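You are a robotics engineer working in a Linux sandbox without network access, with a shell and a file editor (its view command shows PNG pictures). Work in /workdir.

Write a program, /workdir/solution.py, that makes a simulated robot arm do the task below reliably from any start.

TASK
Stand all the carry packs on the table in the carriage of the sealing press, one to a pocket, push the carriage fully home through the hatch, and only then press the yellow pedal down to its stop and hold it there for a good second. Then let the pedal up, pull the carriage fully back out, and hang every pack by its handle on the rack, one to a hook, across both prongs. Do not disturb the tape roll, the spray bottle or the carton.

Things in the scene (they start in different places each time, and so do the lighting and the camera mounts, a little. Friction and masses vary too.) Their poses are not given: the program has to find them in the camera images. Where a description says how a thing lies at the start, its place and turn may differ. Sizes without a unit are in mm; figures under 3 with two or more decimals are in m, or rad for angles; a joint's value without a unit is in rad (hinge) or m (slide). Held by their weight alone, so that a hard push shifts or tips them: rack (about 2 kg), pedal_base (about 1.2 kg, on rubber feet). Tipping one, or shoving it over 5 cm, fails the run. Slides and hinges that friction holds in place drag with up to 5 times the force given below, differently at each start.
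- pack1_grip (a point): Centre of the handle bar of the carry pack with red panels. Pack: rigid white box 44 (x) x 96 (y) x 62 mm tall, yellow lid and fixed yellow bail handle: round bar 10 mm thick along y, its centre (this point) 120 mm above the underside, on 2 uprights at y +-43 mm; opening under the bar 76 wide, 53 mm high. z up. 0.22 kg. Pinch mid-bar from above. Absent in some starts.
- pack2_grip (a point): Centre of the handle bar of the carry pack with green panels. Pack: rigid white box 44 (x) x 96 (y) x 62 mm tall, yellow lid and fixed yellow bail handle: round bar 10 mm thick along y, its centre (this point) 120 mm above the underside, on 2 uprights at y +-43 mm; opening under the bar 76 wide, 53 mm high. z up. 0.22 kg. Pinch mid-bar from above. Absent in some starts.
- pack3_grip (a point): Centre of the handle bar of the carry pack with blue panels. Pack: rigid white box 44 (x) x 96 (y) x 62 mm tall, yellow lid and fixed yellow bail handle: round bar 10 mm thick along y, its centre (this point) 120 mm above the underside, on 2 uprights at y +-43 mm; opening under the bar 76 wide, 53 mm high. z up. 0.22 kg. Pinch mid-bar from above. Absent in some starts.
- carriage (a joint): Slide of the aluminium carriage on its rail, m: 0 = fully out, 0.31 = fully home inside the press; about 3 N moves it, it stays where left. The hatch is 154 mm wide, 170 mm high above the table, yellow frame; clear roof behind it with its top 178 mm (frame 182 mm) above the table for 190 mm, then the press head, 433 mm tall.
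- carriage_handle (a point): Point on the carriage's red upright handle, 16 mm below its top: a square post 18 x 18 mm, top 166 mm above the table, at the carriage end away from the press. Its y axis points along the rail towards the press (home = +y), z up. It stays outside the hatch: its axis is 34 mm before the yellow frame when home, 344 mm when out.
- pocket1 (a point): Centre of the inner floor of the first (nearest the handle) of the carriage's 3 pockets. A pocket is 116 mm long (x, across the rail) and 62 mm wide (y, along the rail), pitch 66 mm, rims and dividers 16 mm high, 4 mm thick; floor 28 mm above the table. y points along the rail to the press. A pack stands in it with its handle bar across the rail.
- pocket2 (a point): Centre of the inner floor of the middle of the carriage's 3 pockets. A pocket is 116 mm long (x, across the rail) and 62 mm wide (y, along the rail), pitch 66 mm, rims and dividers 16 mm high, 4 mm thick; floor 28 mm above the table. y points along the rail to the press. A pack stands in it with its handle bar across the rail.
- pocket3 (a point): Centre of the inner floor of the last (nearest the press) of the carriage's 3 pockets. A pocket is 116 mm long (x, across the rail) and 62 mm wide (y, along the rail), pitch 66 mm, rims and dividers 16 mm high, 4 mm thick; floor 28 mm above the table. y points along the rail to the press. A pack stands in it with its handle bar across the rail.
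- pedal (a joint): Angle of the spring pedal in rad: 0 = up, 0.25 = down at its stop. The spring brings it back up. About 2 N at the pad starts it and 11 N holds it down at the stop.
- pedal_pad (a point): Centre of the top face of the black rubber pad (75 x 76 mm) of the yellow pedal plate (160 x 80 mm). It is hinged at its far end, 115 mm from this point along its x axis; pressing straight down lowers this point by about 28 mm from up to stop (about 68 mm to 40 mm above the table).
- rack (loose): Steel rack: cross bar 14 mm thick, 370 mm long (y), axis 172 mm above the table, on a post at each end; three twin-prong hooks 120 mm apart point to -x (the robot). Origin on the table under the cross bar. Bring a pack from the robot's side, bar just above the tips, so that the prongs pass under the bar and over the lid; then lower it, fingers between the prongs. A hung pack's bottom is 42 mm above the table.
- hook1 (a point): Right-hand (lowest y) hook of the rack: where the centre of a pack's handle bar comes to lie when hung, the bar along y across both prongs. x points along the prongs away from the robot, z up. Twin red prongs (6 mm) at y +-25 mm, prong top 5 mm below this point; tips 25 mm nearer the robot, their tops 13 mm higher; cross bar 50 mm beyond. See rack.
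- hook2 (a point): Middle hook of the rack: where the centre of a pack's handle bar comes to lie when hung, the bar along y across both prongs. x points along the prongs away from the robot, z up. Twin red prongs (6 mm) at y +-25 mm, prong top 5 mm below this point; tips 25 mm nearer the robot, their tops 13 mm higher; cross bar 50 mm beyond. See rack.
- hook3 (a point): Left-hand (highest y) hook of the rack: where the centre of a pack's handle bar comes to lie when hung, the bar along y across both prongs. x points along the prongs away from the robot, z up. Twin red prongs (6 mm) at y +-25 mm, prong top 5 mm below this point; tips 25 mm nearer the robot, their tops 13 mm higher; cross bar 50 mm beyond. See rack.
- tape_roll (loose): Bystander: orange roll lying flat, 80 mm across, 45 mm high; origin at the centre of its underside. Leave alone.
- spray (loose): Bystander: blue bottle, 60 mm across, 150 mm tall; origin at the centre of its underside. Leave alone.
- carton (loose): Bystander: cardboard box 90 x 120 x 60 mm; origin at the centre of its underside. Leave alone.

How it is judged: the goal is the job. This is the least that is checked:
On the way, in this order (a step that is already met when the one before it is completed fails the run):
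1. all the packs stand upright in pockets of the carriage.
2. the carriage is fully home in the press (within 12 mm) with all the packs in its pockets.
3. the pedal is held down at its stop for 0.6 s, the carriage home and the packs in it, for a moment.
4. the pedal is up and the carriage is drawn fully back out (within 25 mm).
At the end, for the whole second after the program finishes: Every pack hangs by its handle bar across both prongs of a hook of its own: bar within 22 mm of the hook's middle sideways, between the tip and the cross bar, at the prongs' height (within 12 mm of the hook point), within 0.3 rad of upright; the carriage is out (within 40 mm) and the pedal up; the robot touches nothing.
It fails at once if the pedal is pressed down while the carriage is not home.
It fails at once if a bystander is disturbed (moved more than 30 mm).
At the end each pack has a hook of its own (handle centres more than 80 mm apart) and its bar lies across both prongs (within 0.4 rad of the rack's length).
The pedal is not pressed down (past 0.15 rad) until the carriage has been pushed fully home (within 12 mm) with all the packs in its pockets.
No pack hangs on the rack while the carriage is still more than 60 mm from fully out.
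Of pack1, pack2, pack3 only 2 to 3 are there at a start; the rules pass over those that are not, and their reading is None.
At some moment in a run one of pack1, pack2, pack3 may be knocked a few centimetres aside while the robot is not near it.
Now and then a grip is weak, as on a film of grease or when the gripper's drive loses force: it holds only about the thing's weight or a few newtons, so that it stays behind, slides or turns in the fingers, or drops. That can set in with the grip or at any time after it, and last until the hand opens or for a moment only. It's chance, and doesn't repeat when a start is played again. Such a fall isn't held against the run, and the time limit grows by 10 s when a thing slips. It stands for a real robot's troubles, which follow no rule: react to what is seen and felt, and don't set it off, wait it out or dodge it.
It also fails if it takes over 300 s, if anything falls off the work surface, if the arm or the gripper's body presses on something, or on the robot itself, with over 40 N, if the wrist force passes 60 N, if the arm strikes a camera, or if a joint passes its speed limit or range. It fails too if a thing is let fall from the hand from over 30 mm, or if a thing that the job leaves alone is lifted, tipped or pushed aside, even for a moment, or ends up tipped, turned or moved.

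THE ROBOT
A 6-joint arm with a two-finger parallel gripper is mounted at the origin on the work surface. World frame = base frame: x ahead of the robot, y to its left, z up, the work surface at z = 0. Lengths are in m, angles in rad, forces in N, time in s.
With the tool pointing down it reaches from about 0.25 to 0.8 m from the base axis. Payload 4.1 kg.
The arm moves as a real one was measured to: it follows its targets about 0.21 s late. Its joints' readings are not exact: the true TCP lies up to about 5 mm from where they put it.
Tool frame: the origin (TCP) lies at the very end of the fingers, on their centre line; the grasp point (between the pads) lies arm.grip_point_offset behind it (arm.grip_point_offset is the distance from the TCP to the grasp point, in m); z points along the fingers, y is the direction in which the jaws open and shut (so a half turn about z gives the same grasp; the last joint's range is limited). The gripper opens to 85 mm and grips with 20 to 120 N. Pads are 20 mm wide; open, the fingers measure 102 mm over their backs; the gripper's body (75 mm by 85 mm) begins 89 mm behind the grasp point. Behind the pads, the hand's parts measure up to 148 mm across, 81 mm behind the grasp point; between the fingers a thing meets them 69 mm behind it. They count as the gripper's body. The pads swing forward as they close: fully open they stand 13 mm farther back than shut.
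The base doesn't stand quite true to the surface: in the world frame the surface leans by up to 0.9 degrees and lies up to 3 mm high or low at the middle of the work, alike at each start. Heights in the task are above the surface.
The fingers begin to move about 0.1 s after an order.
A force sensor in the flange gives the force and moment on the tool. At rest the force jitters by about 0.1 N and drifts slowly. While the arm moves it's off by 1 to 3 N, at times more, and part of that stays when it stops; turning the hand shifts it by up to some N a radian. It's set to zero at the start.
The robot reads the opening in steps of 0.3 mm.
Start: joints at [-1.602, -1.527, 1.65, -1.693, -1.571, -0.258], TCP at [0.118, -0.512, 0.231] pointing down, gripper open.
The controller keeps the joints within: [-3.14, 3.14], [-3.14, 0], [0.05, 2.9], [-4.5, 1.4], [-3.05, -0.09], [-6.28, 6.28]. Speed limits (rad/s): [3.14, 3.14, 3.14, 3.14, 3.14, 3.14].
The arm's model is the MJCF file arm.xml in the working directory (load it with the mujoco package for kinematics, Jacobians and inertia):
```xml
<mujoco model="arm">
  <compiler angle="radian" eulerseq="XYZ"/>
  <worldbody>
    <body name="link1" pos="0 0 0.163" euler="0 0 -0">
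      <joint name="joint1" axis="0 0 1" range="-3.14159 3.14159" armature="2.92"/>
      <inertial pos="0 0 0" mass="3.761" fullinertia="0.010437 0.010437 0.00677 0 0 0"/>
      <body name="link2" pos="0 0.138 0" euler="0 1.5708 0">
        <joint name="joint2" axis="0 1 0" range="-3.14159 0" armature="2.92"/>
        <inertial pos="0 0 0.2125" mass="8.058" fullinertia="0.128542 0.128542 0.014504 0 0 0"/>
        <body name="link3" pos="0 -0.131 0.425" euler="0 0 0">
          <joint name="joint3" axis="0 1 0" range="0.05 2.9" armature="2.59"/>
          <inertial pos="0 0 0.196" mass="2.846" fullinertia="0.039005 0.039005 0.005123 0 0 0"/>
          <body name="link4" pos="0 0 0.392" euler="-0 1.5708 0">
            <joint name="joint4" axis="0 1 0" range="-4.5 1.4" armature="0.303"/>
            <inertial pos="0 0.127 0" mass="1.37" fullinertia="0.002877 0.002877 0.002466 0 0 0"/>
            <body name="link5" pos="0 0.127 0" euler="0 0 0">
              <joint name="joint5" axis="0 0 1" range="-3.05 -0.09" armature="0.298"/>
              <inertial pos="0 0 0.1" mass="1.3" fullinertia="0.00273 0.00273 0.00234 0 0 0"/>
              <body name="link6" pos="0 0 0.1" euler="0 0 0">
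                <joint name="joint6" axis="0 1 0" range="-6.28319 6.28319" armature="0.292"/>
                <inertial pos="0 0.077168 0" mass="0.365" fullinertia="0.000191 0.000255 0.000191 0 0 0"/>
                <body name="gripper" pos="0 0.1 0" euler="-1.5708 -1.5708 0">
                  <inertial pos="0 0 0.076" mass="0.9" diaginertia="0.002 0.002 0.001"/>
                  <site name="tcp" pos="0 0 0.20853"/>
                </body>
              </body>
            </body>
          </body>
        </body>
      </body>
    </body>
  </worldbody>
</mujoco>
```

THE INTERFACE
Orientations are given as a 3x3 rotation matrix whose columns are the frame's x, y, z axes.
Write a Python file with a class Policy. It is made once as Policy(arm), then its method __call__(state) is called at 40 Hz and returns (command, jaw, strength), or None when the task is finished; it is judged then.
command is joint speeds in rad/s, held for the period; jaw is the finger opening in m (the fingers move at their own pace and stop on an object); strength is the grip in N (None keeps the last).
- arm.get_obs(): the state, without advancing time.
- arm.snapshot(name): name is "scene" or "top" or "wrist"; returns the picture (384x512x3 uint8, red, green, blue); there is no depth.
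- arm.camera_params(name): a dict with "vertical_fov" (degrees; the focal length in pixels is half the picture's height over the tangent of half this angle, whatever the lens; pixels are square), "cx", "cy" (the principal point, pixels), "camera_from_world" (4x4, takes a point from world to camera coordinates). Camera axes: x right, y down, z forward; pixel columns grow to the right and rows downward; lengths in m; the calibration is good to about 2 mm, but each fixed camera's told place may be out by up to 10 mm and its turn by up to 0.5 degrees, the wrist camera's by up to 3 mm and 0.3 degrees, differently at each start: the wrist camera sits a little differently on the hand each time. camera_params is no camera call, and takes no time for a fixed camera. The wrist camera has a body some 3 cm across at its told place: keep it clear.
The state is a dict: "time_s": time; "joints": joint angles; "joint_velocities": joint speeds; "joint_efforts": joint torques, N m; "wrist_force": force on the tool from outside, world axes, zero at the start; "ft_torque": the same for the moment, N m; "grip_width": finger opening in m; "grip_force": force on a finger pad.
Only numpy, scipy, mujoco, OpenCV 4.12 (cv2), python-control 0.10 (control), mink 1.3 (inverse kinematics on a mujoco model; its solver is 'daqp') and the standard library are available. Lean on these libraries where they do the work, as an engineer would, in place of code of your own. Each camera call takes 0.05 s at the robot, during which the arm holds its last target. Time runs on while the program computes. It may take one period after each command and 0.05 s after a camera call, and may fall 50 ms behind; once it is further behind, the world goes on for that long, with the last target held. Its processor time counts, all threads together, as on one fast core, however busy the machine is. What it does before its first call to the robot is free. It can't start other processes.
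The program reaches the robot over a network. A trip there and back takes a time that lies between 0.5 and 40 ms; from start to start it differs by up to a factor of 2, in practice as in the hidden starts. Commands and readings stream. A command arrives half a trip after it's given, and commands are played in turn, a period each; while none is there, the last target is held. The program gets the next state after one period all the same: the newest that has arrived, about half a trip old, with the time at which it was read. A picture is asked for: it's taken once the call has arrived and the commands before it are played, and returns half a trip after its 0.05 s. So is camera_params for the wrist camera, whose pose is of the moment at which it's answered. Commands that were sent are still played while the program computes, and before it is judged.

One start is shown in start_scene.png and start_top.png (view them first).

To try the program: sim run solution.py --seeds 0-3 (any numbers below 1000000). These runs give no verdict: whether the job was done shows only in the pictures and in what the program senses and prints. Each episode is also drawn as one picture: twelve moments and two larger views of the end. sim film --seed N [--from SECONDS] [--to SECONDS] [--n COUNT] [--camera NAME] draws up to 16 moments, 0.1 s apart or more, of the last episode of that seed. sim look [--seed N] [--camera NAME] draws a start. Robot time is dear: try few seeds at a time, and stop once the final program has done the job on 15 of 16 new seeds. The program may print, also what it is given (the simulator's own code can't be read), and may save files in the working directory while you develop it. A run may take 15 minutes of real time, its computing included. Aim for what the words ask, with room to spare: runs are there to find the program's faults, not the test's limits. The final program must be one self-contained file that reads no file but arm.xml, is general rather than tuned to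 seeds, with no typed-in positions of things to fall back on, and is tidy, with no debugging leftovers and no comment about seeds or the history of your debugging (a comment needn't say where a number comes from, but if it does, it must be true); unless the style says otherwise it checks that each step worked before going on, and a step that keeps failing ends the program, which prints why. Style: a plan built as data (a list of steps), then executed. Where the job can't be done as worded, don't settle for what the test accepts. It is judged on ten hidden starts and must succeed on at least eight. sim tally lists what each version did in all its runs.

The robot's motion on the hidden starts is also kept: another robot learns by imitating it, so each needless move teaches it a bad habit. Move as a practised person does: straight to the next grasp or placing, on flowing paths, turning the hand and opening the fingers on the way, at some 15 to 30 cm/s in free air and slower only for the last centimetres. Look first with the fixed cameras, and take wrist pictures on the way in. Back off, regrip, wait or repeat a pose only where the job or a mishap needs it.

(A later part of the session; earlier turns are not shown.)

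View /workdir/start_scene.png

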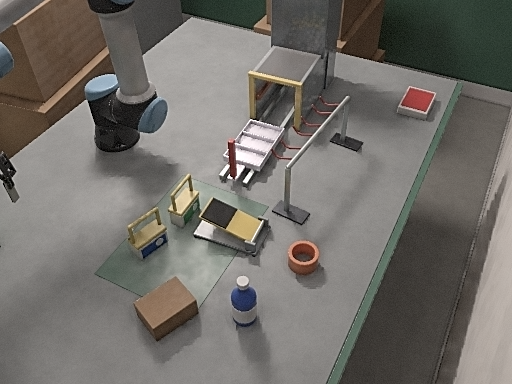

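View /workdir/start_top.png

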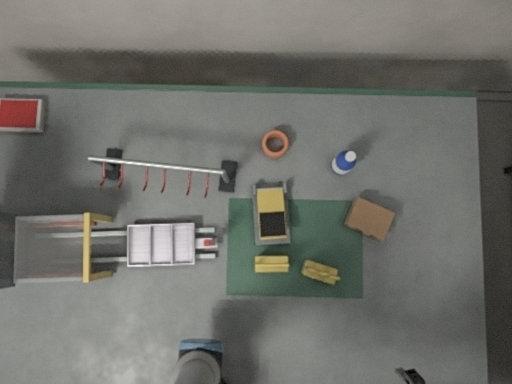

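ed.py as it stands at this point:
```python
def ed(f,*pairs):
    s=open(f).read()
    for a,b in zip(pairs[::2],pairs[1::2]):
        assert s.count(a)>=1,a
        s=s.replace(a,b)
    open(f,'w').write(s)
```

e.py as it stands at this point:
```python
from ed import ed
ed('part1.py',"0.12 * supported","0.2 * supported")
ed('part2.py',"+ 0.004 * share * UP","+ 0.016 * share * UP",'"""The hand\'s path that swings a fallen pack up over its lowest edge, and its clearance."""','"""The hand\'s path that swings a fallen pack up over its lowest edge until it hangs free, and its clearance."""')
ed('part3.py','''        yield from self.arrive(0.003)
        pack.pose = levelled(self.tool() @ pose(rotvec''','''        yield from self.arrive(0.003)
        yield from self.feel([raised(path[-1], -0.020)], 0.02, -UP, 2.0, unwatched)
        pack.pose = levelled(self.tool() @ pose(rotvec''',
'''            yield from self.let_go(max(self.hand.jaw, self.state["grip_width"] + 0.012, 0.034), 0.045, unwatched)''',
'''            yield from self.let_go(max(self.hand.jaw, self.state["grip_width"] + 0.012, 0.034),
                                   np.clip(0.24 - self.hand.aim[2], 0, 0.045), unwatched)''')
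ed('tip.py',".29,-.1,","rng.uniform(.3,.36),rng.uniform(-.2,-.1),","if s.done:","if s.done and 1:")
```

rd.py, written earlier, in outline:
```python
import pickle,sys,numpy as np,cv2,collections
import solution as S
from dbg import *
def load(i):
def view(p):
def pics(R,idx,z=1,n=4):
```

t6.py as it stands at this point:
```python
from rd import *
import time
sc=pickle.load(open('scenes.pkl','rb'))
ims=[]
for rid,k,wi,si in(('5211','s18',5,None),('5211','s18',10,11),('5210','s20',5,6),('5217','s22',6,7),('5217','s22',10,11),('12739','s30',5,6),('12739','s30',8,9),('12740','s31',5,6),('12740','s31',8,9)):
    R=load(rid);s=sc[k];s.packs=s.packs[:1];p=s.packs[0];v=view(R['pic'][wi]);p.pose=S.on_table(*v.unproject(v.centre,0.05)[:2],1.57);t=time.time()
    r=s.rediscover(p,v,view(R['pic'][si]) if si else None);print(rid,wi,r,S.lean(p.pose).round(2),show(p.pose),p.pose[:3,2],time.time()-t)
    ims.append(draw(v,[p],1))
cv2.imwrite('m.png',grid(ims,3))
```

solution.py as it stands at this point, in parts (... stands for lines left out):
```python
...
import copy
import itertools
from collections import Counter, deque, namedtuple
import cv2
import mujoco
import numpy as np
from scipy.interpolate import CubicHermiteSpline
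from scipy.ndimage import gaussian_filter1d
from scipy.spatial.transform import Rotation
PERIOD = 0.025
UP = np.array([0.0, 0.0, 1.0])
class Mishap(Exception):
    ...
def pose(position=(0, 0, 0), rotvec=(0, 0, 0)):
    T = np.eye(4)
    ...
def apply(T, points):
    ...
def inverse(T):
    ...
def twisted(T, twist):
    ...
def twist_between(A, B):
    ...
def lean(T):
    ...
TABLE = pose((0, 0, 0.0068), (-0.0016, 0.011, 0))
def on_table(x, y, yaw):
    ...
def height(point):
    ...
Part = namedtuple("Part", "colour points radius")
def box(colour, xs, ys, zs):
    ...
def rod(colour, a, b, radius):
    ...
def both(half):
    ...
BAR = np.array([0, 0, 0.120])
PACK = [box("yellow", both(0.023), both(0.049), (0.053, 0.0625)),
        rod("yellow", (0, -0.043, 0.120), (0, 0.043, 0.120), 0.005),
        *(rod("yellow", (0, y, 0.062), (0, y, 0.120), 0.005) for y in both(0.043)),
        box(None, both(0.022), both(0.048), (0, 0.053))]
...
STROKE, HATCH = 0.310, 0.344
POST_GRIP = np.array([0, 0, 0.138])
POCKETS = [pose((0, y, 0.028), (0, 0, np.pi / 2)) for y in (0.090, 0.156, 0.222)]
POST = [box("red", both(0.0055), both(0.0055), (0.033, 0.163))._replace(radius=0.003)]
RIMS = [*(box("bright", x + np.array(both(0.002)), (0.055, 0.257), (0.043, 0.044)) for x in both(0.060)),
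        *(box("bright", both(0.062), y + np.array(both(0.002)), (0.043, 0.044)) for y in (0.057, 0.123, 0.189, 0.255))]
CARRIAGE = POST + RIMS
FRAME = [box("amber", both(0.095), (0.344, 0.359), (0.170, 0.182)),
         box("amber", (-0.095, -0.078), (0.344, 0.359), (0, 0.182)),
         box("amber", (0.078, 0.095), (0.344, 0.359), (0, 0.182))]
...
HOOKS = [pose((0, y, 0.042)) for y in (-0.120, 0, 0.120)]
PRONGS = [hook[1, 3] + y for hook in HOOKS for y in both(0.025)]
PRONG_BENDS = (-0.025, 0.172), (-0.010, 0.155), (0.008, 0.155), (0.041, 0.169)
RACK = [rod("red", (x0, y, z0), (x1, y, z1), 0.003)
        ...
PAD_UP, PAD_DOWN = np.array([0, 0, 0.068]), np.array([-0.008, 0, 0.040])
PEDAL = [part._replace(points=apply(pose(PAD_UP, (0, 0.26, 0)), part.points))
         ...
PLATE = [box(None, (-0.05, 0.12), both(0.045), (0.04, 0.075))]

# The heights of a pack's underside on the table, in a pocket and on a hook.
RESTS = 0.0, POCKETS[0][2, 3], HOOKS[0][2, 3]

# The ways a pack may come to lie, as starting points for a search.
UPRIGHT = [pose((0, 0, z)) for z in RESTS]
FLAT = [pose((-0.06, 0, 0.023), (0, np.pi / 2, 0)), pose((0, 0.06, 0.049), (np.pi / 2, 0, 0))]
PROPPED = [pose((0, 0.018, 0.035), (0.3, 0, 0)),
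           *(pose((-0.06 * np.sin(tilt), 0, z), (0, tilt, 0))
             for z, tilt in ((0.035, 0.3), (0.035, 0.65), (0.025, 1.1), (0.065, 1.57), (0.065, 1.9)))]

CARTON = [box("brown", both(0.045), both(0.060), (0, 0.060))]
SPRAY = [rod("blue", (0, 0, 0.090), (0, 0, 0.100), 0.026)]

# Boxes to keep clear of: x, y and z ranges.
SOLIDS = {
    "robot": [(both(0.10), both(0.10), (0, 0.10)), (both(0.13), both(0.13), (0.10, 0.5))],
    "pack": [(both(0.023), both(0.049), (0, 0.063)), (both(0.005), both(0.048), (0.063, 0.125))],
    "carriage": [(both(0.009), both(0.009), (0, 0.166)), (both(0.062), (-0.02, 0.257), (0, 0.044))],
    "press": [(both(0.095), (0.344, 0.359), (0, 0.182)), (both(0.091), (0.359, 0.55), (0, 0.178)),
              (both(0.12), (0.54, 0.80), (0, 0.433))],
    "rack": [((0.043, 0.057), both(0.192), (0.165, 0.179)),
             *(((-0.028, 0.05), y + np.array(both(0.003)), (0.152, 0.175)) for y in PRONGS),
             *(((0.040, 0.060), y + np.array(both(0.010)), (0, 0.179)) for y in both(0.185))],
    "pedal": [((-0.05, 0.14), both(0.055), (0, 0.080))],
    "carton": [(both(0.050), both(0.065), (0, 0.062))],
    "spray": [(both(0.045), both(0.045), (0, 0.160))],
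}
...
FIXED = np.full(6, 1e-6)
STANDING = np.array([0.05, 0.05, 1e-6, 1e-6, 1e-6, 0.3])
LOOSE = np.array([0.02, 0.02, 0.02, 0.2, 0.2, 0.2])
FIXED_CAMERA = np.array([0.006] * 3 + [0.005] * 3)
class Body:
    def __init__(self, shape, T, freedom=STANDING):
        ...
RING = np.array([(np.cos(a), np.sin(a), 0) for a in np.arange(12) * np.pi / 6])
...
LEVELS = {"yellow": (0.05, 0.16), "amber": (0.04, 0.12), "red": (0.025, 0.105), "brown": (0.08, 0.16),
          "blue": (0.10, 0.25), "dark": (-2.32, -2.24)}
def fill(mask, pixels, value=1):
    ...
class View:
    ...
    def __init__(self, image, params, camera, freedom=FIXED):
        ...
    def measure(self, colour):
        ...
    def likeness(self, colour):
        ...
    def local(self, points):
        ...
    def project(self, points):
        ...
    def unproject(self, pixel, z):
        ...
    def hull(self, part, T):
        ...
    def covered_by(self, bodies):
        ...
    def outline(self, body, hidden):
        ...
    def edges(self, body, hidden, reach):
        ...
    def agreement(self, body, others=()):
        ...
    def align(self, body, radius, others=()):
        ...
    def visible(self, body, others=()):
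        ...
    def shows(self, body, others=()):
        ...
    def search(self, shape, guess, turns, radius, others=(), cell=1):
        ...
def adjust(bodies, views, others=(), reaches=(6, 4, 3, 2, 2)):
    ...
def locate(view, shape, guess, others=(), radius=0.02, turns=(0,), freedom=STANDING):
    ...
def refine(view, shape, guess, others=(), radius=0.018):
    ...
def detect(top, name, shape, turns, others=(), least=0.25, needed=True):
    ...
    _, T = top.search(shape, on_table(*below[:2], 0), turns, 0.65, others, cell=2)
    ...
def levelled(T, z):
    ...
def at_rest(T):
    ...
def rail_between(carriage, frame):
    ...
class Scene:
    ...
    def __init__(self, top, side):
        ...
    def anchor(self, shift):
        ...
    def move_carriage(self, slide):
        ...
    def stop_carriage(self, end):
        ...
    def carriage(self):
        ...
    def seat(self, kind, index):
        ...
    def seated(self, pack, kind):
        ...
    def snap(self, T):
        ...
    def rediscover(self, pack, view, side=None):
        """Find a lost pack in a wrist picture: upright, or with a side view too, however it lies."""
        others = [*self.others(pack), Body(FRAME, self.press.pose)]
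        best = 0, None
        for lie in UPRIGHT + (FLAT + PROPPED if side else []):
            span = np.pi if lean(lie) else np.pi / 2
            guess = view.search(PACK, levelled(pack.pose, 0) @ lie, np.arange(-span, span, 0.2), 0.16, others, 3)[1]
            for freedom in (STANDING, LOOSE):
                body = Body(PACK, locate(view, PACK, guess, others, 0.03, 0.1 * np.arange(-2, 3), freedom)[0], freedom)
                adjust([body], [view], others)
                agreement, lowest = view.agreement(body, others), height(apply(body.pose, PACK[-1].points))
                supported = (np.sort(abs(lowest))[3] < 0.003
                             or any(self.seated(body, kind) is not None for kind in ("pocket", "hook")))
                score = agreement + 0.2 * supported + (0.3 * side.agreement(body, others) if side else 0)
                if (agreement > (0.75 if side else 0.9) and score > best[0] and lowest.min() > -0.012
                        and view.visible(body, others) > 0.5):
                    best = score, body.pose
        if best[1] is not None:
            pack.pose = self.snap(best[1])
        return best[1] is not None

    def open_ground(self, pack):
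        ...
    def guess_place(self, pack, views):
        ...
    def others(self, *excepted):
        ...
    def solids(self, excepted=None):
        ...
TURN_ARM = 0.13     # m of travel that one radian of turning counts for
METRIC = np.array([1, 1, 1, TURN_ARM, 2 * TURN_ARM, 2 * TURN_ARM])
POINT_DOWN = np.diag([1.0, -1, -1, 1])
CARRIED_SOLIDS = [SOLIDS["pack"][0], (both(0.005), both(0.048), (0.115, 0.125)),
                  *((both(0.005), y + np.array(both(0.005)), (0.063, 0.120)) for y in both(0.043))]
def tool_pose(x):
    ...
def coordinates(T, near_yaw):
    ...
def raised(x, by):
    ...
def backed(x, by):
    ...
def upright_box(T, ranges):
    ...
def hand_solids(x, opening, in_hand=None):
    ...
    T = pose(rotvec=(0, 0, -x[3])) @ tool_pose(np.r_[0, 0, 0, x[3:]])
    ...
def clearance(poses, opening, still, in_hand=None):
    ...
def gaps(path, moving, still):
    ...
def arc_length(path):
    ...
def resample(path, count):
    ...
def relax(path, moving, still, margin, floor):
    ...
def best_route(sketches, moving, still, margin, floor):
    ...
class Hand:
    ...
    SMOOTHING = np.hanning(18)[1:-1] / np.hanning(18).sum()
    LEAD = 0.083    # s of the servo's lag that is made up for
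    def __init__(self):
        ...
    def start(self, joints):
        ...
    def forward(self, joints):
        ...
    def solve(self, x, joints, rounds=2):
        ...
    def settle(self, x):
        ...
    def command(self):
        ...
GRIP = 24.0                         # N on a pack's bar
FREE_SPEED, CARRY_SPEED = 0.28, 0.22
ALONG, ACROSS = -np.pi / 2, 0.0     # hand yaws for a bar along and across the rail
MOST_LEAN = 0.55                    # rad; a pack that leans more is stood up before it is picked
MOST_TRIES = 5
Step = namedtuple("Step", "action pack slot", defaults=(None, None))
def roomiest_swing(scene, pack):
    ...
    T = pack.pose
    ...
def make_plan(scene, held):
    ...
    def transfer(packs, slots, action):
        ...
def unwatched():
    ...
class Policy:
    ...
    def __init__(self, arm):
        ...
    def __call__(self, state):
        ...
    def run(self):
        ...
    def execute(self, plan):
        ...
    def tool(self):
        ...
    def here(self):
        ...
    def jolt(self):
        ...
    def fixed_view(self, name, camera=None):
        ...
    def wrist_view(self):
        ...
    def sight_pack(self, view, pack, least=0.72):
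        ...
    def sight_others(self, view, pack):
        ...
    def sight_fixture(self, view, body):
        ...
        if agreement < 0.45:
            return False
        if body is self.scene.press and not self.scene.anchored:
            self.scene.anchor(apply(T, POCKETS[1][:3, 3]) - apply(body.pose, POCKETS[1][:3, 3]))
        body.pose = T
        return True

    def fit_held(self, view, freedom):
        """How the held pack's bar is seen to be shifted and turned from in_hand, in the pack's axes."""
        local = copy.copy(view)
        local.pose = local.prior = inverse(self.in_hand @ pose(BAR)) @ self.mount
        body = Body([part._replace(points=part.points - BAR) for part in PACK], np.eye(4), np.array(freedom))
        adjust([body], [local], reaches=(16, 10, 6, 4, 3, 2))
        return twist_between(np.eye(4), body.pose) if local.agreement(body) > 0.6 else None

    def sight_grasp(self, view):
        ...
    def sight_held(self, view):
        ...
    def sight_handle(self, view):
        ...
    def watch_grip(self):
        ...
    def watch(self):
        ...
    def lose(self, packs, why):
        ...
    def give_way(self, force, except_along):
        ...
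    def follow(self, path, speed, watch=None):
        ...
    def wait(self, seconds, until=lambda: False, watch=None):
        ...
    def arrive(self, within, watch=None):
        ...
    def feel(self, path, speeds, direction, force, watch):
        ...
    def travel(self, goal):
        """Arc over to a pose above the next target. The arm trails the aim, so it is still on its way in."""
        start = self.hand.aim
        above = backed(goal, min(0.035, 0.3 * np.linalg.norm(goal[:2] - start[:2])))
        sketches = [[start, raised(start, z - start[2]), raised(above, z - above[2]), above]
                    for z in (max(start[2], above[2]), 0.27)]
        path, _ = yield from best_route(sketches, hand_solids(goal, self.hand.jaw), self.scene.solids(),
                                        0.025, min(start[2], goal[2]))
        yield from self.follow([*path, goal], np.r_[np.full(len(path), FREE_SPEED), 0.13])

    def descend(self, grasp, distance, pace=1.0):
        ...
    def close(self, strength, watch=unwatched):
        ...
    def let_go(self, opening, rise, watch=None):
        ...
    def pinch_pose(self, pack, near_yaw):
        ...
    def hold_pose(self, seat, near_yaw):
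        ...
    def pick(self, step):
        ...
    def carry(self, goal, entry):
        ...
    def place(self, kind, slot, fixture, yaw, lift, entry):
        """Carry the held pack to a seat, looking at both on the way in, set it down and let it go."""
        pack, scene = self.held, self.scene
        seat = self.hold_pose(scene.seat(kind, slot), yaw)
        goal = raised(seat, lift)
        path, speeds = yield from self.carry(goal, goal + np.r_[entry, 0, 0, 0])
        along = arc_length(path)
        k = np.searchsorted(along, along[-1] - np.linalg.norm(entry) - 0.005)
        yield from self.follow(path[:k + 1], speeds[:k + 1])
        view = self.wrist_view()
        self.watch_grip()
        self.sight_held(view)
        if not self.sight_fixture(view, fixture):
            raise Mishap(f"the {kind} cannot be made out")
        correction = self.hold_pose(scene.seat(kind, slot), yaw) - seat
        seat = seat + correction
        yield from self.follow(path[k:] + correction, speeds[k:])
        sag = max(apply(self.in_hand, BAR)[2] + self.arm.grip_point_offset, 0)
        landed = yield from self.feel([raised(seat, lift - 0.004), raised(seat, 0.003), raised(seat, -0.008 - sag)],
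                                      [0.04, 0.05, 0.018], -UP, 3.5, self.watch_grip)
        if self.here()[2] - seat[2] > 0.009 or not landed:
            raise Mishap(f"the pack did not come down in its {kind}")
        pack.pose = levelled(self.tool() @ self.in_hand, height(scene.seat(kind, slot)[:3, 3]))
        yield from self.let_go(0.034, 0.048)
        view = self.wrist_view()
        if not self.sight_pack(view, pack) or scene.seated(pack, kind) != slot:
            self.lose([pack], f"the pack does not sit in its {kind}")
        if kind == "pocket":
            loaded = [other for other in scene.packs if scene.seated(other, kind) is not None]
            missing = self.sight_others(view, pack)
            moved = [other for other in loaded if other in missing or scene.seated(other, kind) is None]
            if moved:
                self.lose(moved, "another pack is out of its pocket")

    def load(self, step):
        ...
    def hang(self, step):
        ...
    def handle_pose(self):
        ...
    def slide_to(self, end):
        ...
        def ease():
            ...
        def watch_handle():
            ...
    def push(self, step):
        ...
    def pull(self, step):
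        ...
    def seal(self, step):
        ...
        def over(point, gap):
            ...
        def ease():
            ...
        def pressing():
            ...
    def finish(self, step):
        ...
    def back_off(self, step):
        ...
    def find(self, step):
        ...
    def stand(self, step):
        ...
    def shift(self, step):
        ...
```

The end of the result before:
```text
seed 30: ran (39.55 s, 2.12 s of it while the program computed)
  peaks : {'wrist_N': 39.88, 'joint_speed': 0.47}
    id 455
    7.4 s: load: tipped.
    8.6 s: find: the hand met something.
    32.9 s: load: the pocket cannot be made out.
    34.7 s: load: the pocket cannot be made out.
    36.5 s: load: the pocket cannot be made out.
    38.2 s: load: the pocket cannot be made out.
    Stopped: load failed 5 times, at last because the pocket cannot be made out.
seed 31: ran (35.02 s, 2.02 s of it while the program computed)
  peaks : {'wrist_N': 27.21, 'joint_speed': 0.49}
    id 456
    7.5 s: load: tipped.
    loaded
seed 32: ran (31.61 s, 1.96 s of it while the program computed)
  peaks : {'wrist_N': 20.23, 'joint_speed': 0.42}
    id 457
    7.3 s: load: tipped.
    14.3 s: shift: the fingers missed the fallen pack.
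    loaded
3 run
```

```bash
cd /workdir && for i in 455 456 457; do python rd.py $i | grep -v "pic.* pack ag"; echo; done; python rd.py 455 p
```

View /workdir/m.png

```text
0.1 pick 0 None
   route len=0.45 room=60 ends=233,60 zmax=0.231
   pic3 held d=[-0.1 -1.7  0.7  0.   0.  -0. ]
3.6 load 0 2
7.4 s: load: tipped.
7.4 back_off  None
7.8 find  None
   REDISCOVER False lean=0.79 [ 0.321 -0.183  0.034] u=[0.3  0.64 0.7 ]
   route len=0.30 room=22 ends=22,126 zmax=0.304
8.6 s: find: the hand met something.
8.6 back_off  None
8.9 find  None
   REDISCOVER False lean=0.79 [ 0.321 -0.183  0.034] u=[0.3  0.64 0.7 ]
   route len=0.29 room=13 ends=13,126 zmax=0.313
   REDISCOVER True lean=1.58 [ 0.335 -0.164  0.026] u=[ 0.43  0.9  -0.01]
11.3 shift 0 None
   route len=0.17 room=69 ends=120,69 zmax=0.280
   route len=0.10 room=31 ends=31,60 zmax=0.084
   17.43 feel True to-end=[ 0.   0.  16.4]
18.1 find 0 None
   REDISCOVER False lean=1.57 [ 0.28  -0.211  0.028] u=[-0.  1.  0.]
   route len=0.17 room=79 ends=79,80 zmax=0.293
   REDISCOVER True lean=1.57 [ 0.28  -0.213  0.027] u=[-0.01  1.   -0.  ]
19.9 stand 0 None
   route len=0.18 room=59 ends=80,59 zmax=0.280
   27.33 feel True to-end=[0.  0.  9.8]
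27.8 find 0 None
   REDISCOVER True lean=0.01 [ 0.278 -0.248  0.004] u=[0.01 0.   1.  ]
28.2 pick 0 None
   route len=0.12 room=27 ends=40,27 zmax=0.170
   pic13 held d=[ 0.9  0.3 -2.6 -0.  -0.   0. ]
30.1 load 0 2
   route len=0.51 room=12 ends=57,12 zmax=0.175
   pic14 held d=[ 0.   1.  -5.4  8.  -6.1  0. ]
   pic14 press ag=0.42 d=[  3.9   7.1  -0.   -0.   -0.  -14.5]
32.9 s: load: the pocket cannot be made out.
32.9 back_off  None
   pic15 held d=[ 0.   0.1 -4.6  4.9 -8.9  0. ]
34.0 find  None
34.0 load 0 2
   route len=0.10 room=12 ends=41,12 zmax=0.189
   pic16 held d=[-0.   0.1 -5.9  4.2 -4.   0. ]
   pic16 press ag=0.36 d=[  5.2   1.3  -0.   -0.    0.  -10.9]
34.7 s: load: the pocket cannot be made out.
34.7 back_off  None
   pic17 held d=[-0.   0.  -4.6  3.8 -8.7  0. ]
35.8 find  None
35.8 load 0 2
   route len=0.10 room=12 ends=40,12 zmax=0.189
   pic18 held d=[ 0.   0.  -5.8  4.  -4.3  0. ]
   pic18 press ag=0.37 d=[  5.3   1.6  -0.   -0.   -0.  -10.8]
36.5 s: load: the pocket cannot be made out.
36.5 back_off  None
   pic19 held d=[-0.  -0.1 -4.4  3.8 -9.   0. ]
37.6 find  None
37.6 load 0 2
   route len=0.10 room=12 ends=41,12 zmax=0.190
   pic20 held d=[ 0.   0.1 -5.7  3.8 -4.9  0. ]
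   pic20 press ag=0.38 d=[  5.4   1.7  -0.   -0.   -0.  -10.4]
38.2 s: load: the pocket cannot be made out.
Stopped: load failed 5 times, at last because the pocket cannot be made out.

0.1 pick 0 None
   route len=0.45 room=60 ends=253,60 zmax=0.231
   pic3 held d=[-0.3 -0.5  6.9 -0.   0.  -0. ]
3.6 load 0 1
7.5 s: load: tipped.
7.5 back_off  None
7.9 find  None
   REDISCOVER False lean=0.79 [ 0.358 -0.226  0.034] u=[0.01 0.71 0.7 ]
   route len=0.30 room=23 ends=23,136 zmax=0.304
   REDISCOVER True lean=1.57 [ 0.359 -0.202  0.026] u=[ 0.01  1.   -0.  ]
10.3 shift 0 None
   route len=0.17 room=68 ends=132,68 zmax=0.280
   route len=0.05 room=28 ends=28,74 zmax=0.083
   16.19 feel True to-end=[-0.   0.1 16.3]
16.9 find 0 None
   REDISCOVER False lean=1.57 [ 0.36  -0.251  0.027] u=[-0.  1.  0.]
   route len=0.17 room=79 ends=79,132 zmax=0.293
   REDISCOVER True lean=1.57 [ 0.36  -0.257  0.026] u=[-0.01  1.   -0.  ]
18.6 stand 0 None
   route len=0.18 room=58 ends=132,58 zmax=0.280
   26.13 feel True to-end=[-0.1  0.   9.7]
26.6 find 0 None
   REDISCOVER True lean=0.01 [ 0.357 -0.276  0.003] u=[0.01 0.   1.  ]
27.0 pick 0 None
   route len=0.12 room=32 ends=40,32 zmax=0.169
   pic12 held d=[ 0.5 -1.3  9.1  0.   0.  -0. ]
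28.9 load 0 1
   route len=0.43 room=12 ends=102,12 zmax=0.173
   pic13 held d=[-0.   1.2 -2.6  4.1 22.3  0. ]
   pic13 press ag=0.85 d=[ -3.3  -4.6  -0.   -0.   -0.  -20.3]
   33.20 feel True to-end=[-0.1  0.   7.3]

0.1 pick 0 None
   route len=0.52 room=61 ends=298,61 zmax=0.231
   pic3 held d=[-0.  -0.7  3.2  0.   0.  -0. ]
3.8 load 0 1
7.3 s: load: tipped.
7.3 back_off  None
7.7 find  None
   REDISCOVER False lean=0.79 [ 0.386 -0.108  0.034] u=[-0.52 -0.48  0.7 ]
   route len=0.30 room=22 ends=22,136 zmax=0.304
   REDISCOVER True lean=1.89 [ 0.24  -0.246  0.055] u=[ 0.7   0.64 -0.31]
10.0 shift 0 None
   route len=0.19 room=60 ends=116,60 zmax=0.280
14.3 s: shift: the fingers missed the fallen pack.
14.3 back_off  None
14.7 find  None
   REDISCOVER False lean=1.89 [ 0.24  -0.246  0.055] u=[ 0.7   0.64 -0.31]
   route len=0.24 room=12 ends=12,90 zmax=0.290
   REDISCOVER True lean=1.51 [ 0.371 -0.131  0.03 ] u=[-0.75 -0.66  0.06]
16.8 stand 0 None
   route len=0.17 room=49 ends=90,49 zmax=0.280
   23.84 feel True to-end=[-0.1  0.1 14.1]
24.3 find 0 None
   REDISCOVER True lean=0.01 [ 0.381 -0.119  0.003] u=[0.01 0.   1.  ]
24.7 pick 0 None
   route len=0.12 room=32 ends=47,32 zmax=0.175
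   pic12 held d=[ 0.9 -0.5  3.2  0.   0.  -0. ]
26.6 load 0 1
   route len=0.34 room=12 ends=76,12 zmax=0.174
   pic13 held d=[-0.   0.5 -3.3  8.   0.9 -0. ]
   pic13 press ag=0.66 d=[  7.  -10.3   0.    0.   -0.  -11.1]
   29.80 feel True to-end=[ 0.  -0.1  7.1]
```

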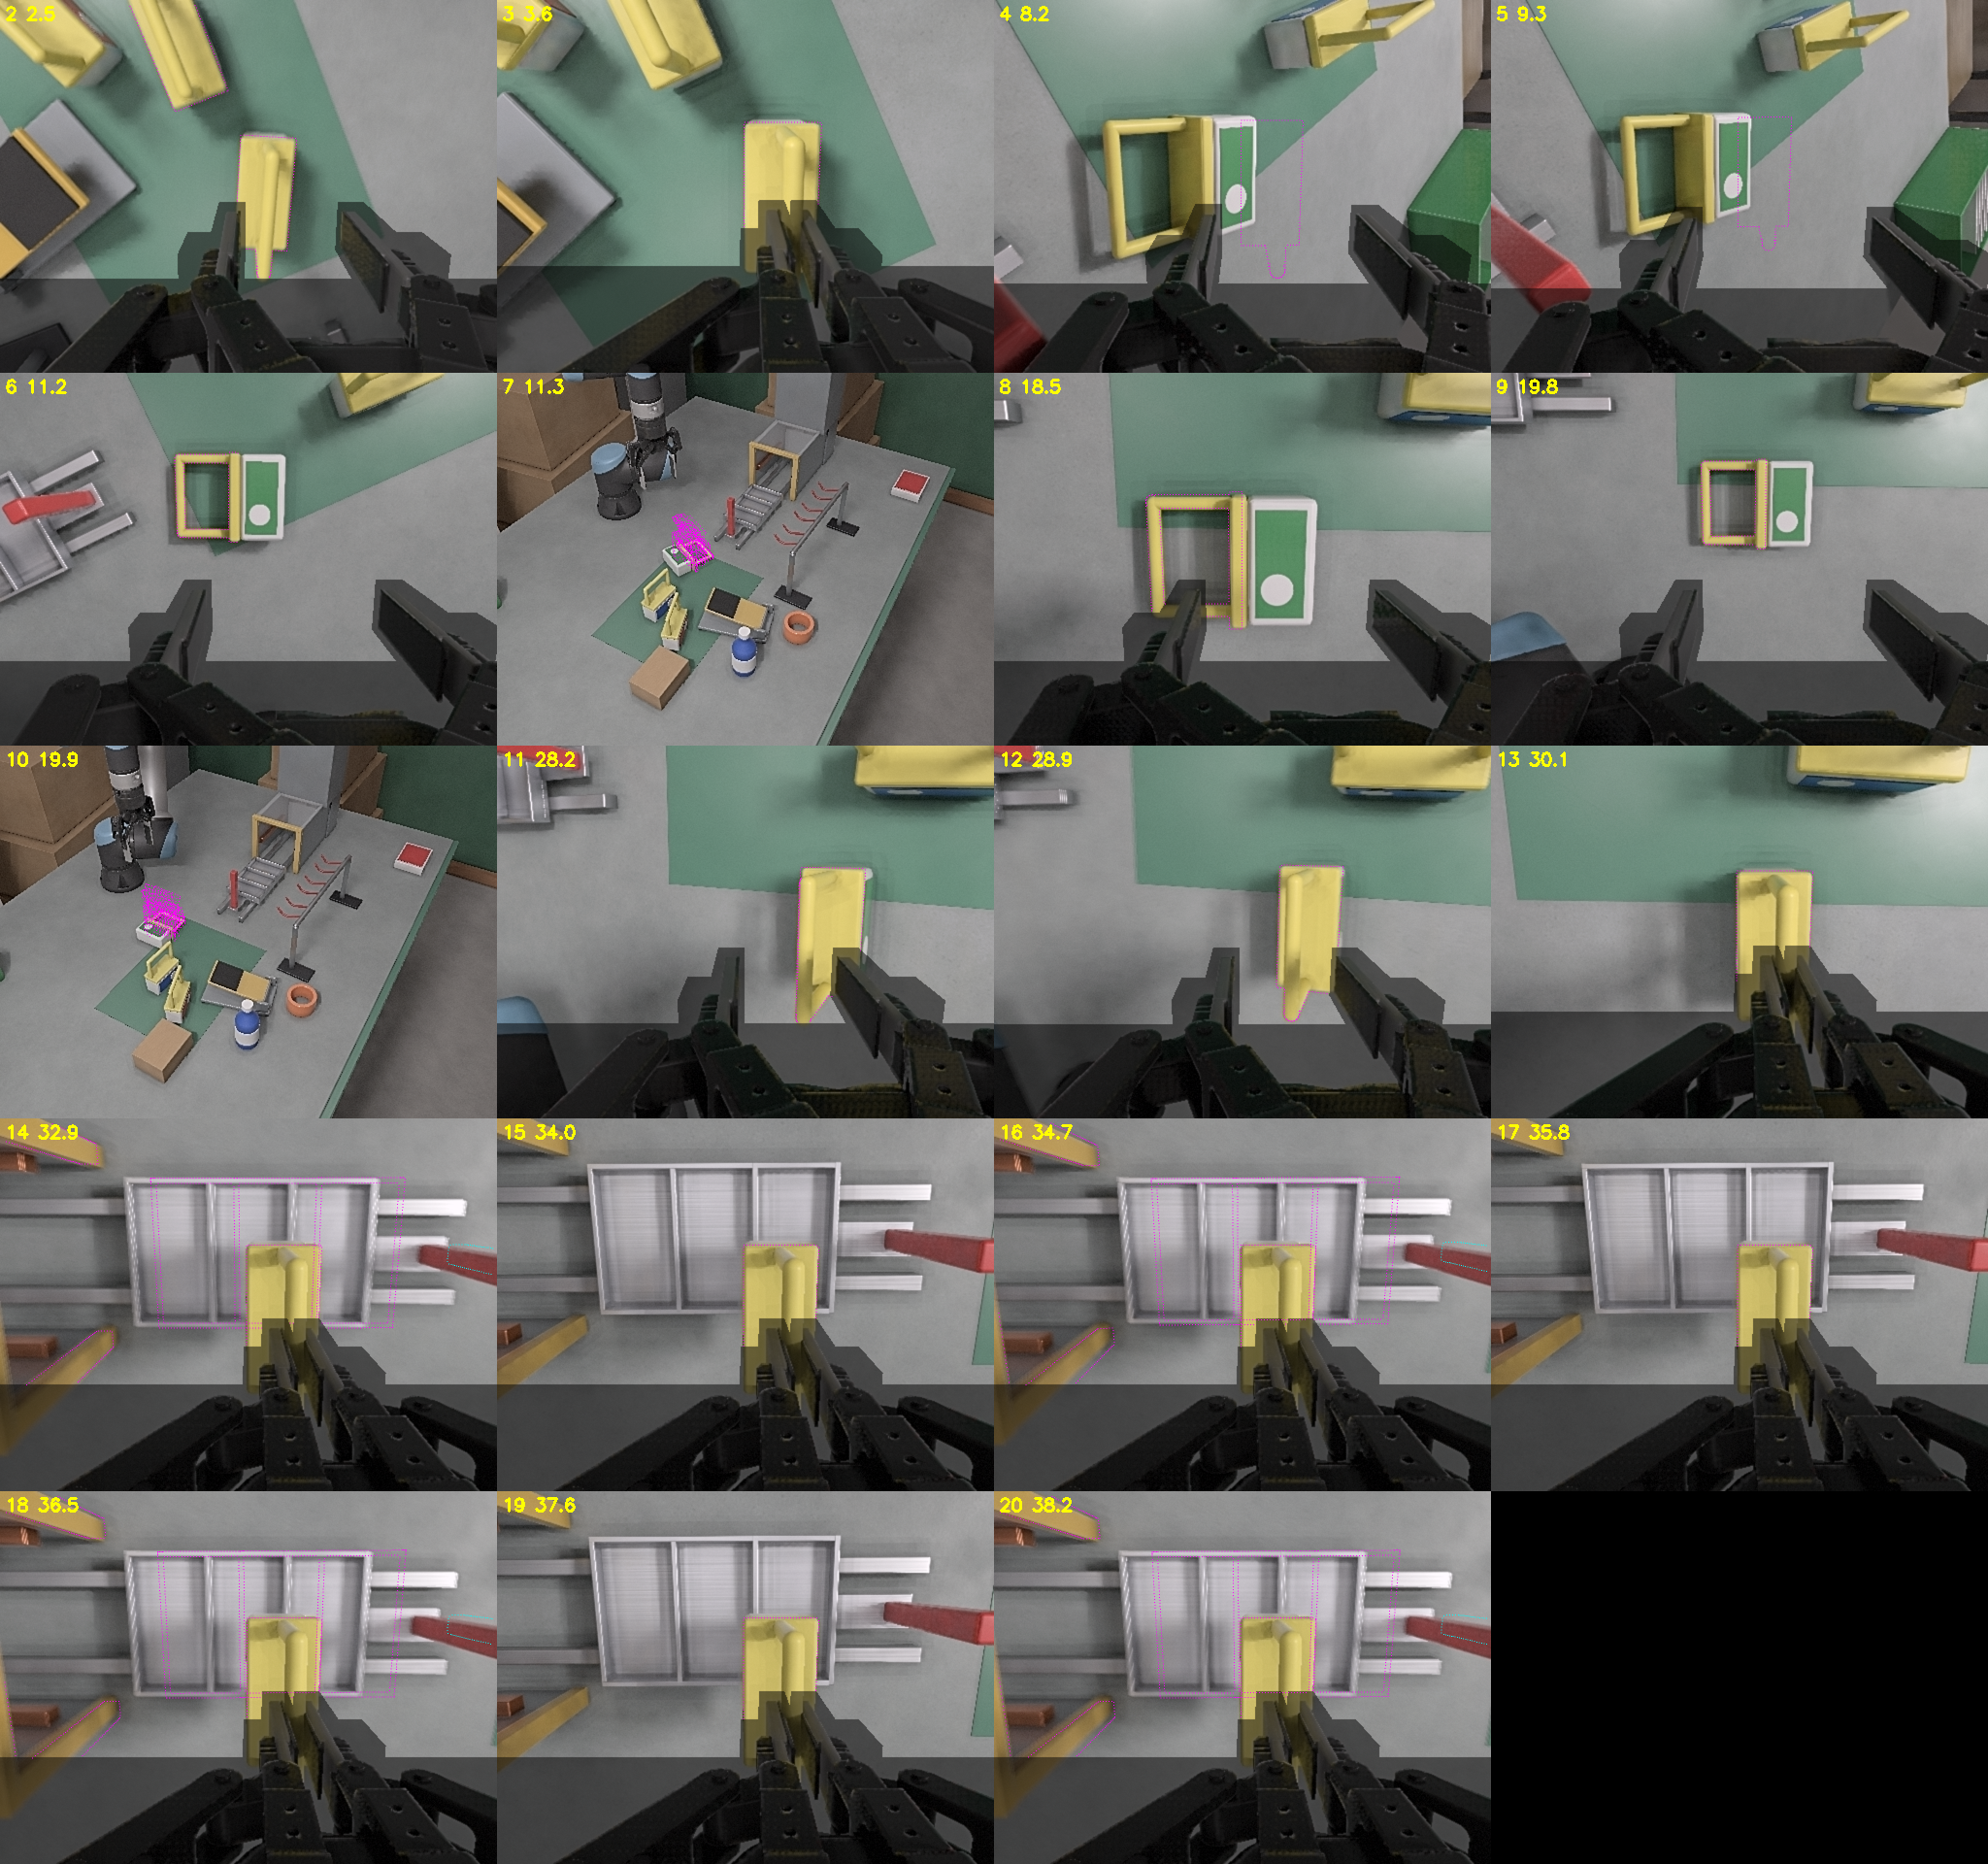

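```bash
cd /workdir && cat > e.py <<'E'
from ed import ed
ed('part1.py','''FLAT = [pose((-0.06, 0, 0.023), (0, np.pi / 2, 0)), pose((0, 0.06, 0.049), (np.pi / 2, 0, 0))]
PROPPED = [pose((0, 0.018, 0.035), (0.3, 0, 0)),
           *(pose((-0.06 * np.sin(tilt), 0, z), (0, tilt, 0))
             for z, tilt in ((0.035, 0.3), (0.035, 0.65), (0.025, 1.1), (0.065, 1.57), (0.065, 1.9)))]
''','''FALLEN = [*(pose((0, 0.06 * np.sin(side * tilt), z), (side * tilt, 0, 0))
            for z, tilt in ((0.035, 0.3), (0.049, np.pi / 2)) for side in (-1, 1)),
          *(pose((-0.06 * np.sin(side * tilt), 0, z), (0, side * tilt, 0))
            for z, tilt in ((0.035, 0.3), (0.035, 0.65), (0.025, 1.1), (0.023, np.pi / 2), (0.065, 1.6), (0.065, 1.9))
            for side in (-1, 1))]
''','''        for lie in UPRIGHT + (FLAT + PROPPED if side else []):
            span = np.pi if lean(lie) else np.pi / 2
            guess = view.search(PACK, levelled(pack.pose, 0) @ lie, np.arange(-span, span, 0.2), 0.16, others, 3)[1]
''','''        for lie in UPRIGHT + (FALLEN if side else []):
            guess = view.search(PACK, levelled(pack.pose, 0) @ lie, 0.2 * np.arange(-8, 9), 0.16, others, cell=3)[1]
''')
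ed('part3.py','''        if not self.sight_fixture(view, fixture):
            raise Mishap(f"the {kind} cannot be made out")
''','''        if not self.sight_fixture(view, fixture):
            if fixture is scene.press:
                self.sight_carriage(view)
            raise Mishap(f"the {kind} is not where it was")
''','''    def fit_held(self''','''    def sight_carriage(self, view):
        """Measure the place on its rail of a carriage that may have been bumped."""
        scene = self.scene
        T, agreement = refine(view, CARRIAGE, scene.carriage(), scene.packs, 0.045)
        if agreement > 0.4:
            scene.move_carriage(apply(inverse(scene.press.pose), T[:3, 3])[1])

    def fit_held(self''',
'''        path, _ = yield from best_route(sketches, hand_solids(goal, self.hand.jaw), self.scene.solids(),
                                        0.025, min(start[2], goal[2]))''',
'''        tilts = [goal] if np.linalg.norm(start[4:] - goal[4:]) < 0.1 else [start, goal]
        moving = np.vstack([hand_solids(x, self.hand.jaw) for x in tilts])
        path, _ = yield from best_route(sketches, moving, self.scene.solids(), 0.025, min(start[2], goal[2]))''')
ed('t6.py',"('12740','s31',8,9)","('12740','s31',8,9),('457','s32',5,6),('457','s32',8,9)")
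E
python e.py; cat part?.py > solution.py; python t6.py; cat > t7.py <<'E'
from rd import *
R=load('455');sc=pickle.load(open('scenes.pkl','rb'))['s30']
for k in (14,16,18):
    v=view(R['pic'][k]);held=[l[4] for l in R['loc'] if l[0]==k and l[1]=='held'][0]
    T,a=S.refine(v,S.CARRIAGE,sc.carriage(),[S.Body(S.PACK,held)],.045);print(a,sc.slide,S.apply(S.inverse(sc.press.pose),T[:3,3]))
E
python t7.py
```

```text
5211 5 True 0.01 [0.4119 0.2519 0.0299 0.0068 0.0101 1.4684] [0.011  0.0016 0.9999] 0.14121222496032715
5211 10 True 0.01 [0.4127 0.2531 0.0299 0.0067 0.0101 1.4596] [0.011  0.0016 0.9999] 0.7884082794189453
5210 5 True 1.81 [ 0.4959  0.2343  0.0639 -1.3166  1.4224  1.0356] [ 0.0763  0.9692 -0.2342] 0.7915980815887451
5217 6 True 0.3 [ 0.4318  0.1518  0.0417  0.2948 -0.0883  0.8564] [ 0.0411 -0.291   0.9558] 0.8162167072296143
5217 10 True 0.29 [ 0.4317  0.1512  0.0424  0.2864 -0.0776  0.8619] [ 0.0478 -0.2795  0.9589] 0.8096139430999756
12739 5 True 1.56 [ 0.3372 -0.0901  0.0262  0.2992 -1.5388  0.2986] [-0.928  -0.3724  0.0108] 0.7958023548126221
12739 8 True 1.56 [ 0.3373 -0.0904  0.0262  0.3003 -1.5387  0.2997] [-0.9275 -0.3737  0.0108] 0.8088839054107666
12740 5 True 1.58 [ 0.2451 -0.0954  0.0273  2.163  -0.1402  2.1397] [ 0.9911 -0.1325 -0.0106] 0.8268272876739502
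12740 8 True 1.58 [ 0.1618 -0.0823  0.0282  2.1582 -0.1495  2.135 ] [ 0.9899 -0.1413 -0.0106] 0.7907710075378418
457 5 True 1.56 [ 0.3688 -0.1308  0.026   0.568  -1.4847  0.5634] [-0.749  -0.6625  0.009 ] 0.79166579246521
457 8 True 1.51 [ 0.3706 -0.1313  0.0302  0.5121 -1.4503  0.619 ] [-0.7461 -0.6627  0.0645] 0.7949268817901611
0.256838905775076 0.024876531010533998 [-0.0333  0.0375 -0.0003]
0.29439252336448596 0.024876531010533998 [-0.0328  0.0386 -0.0003]
0.3078125 0.024876531010533998 [-0.0327  0.0385 -0.0003]
```

```bash
cd /workdir && cat > t7.py <<'E'
from rd import *
R=load('455');sc=pickle.load(open('scenes.pkl','rb'))['s30']
ims=[]
for k in (14,16,18):
    v=view(R['pic'][k]);held=[S.Body(S.PACK,l[4]) for l in R['loc'] if l[0]==k and l[1]=='held']
    T,a=S.locate(v,S.POST,sc.carriage(),held,.04,freedom=np.r_[S.STANDING[:5],1e-6]);p=S.apply(S.inverse(sc.press.pose),T[:3,3]);print(a,sc.slide,p)
    sc.move_carriage(p[1]);T,a=S.refine(v,sc.press.shape,sc.press.pose,held);print(a,S.twist_between(sc.press.pose,T))
    ims.append(draw(v,[S.Body(sc.press.shape,T)],2))
cv2.imwrite('m.png',grid(ims[:2],2))
E
python t7.py; for i in 15817 15819 15821 15820 20596 22802 30006 30007 30008 30009; do python rd.py $i | grep -o "press ag=...." | tr '\n' ' '; echo; done
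```

View /workdir/m.png

```text
0.0 0.024876531010533998 [-0.0001  0.0441  0.    ]
0.2257142857142857 [-0.0059 -0.0066 -0.     -0.     -0.     -0.0002]
0.0 0.044082327670314565 [-0.      0.0441  0.    ]
0.23076923076923078 [-0.0048 -0.0055 -0.     -0.      0.     -0.0005]
0.0 0.044082327670314635 [-0.      0.0441  0.    ]
0.22313084112149534 [-0.0168 -0.0057 -0.     -0.     -0.      0.0015]
press ag=0.82 press ag=0.82 press ag=0.86 
press ag=0.85 press ag=0.86 press ag=0.83 
press ag=0.90 press ag=0.69 
press ag=0.82 press ag=0.90 press ag=0.89 
press ag=0.81 press ag=0.88 press ag=0.74 
press ag=0.71 press ag=0.82 press ag=0.78 
press ag=0.83 press ag=0.84 press ag=0.89 
press ag=0.89 press ag=0.94 press ag=0.89 
press ag=0.81 press ag=0.73 press ag=0.83 
press ag=0.81 press ag=0.85 press ag=0.95
```

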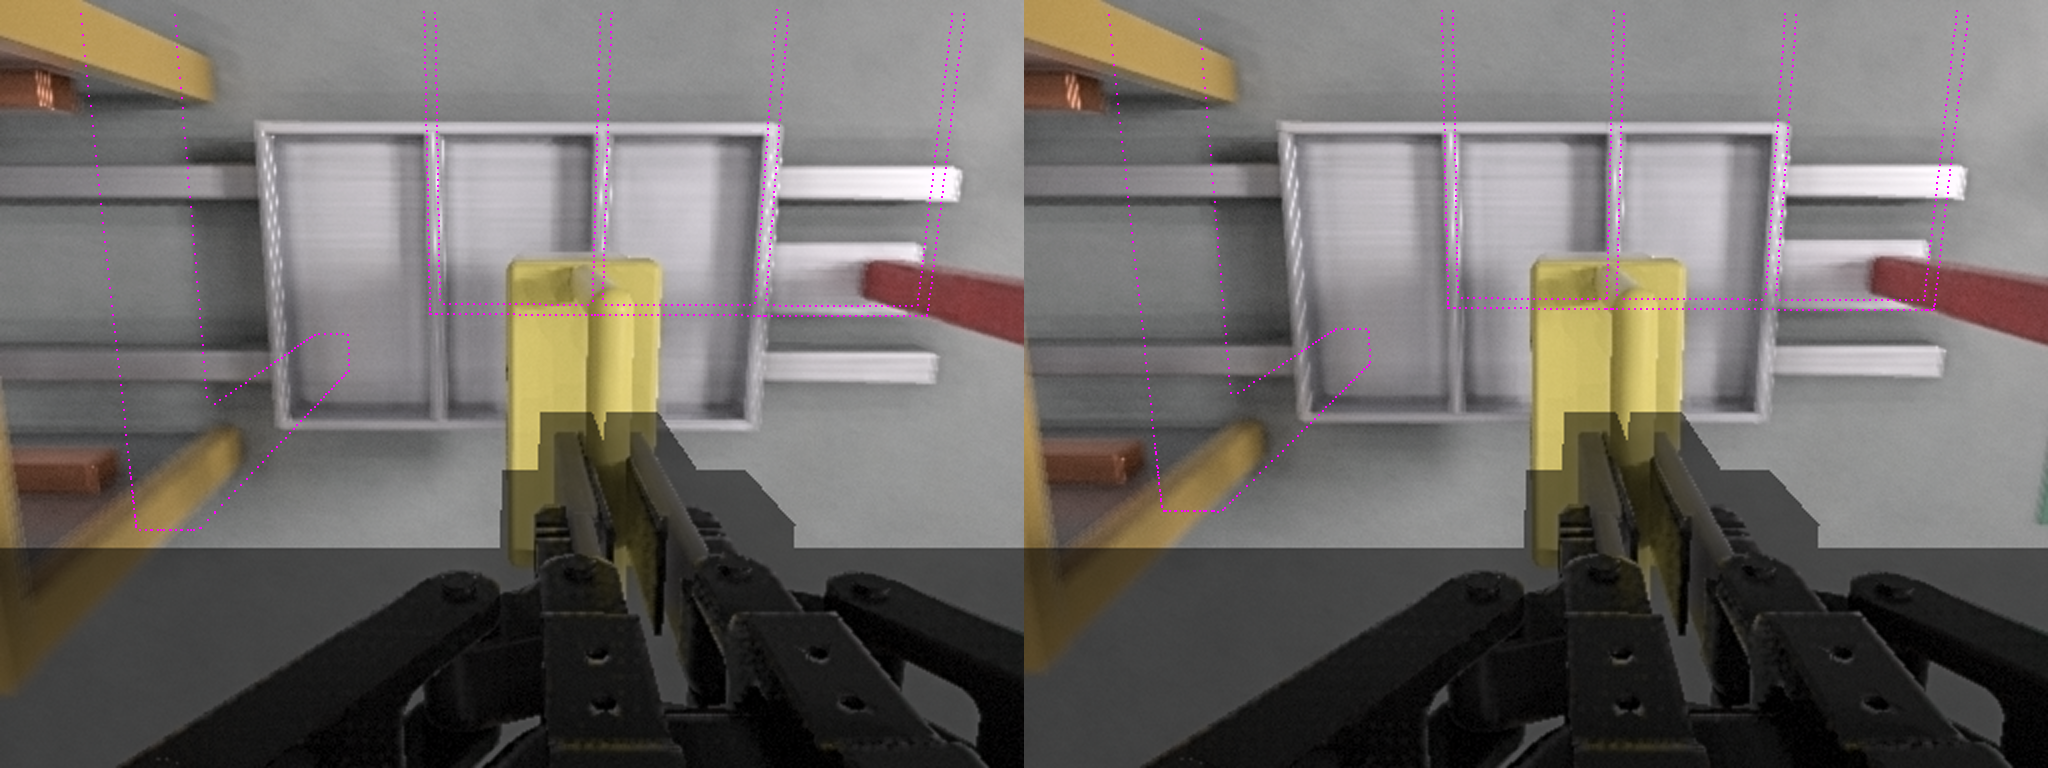

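```bash
cd /workdir && cat > t7.py <<'E'
from rd import *
import time
R=load('455')
for k in (14,16,18):
    v=view(R['pic'][k]);held=[S.Body(S.PACK,l[4]) for l in R['loc'] if l[0]==k and l[1]=='held']
    l=[l for l in R['loc'] if l[0]==k and l[1]=='press'][0];sl=l[2][3][1][:,1].mean();P=l[3];t=time.time()
    T,a=S.refine(v,S.CARRIAGE,P@S.pose((0,sl,0)),held,.045);p=S.apply(S.inverse(P),T[:3,3]);print(a,sl,p,time.time()-t)
    T,a=S.refine(v,S.FRAME+[q._replace(points=q.points+(0,p[1],0)) for q in S.CARRIAGE],P,held);print(a,S.twist_between(P,T))
E
python t7.py
```

```text
0.8149779735682819 0.02982025648051284 [0.0041 0.0576 0.0001] 0.12186431884765625
0.7122641509433962 [ 0.0036  0.0007 -0.     -0.     -0.     -0.0154]
0.8410104011887073 0.02982025648051284 [0.0048 0.0589 0.0001] 0.06179380416870117
0.7250293772032902 [ 0.0044  0.0004 -0.     -0.     -0.     -0.0144]
0.8516320474777448 0.02982025648051284 [0.0048 0.0589 0.0001] 0.06287360191345215
0.7329411764705882 [ 0.0044  0.0004 -0.     -0.     -0.     -0.0147]
```

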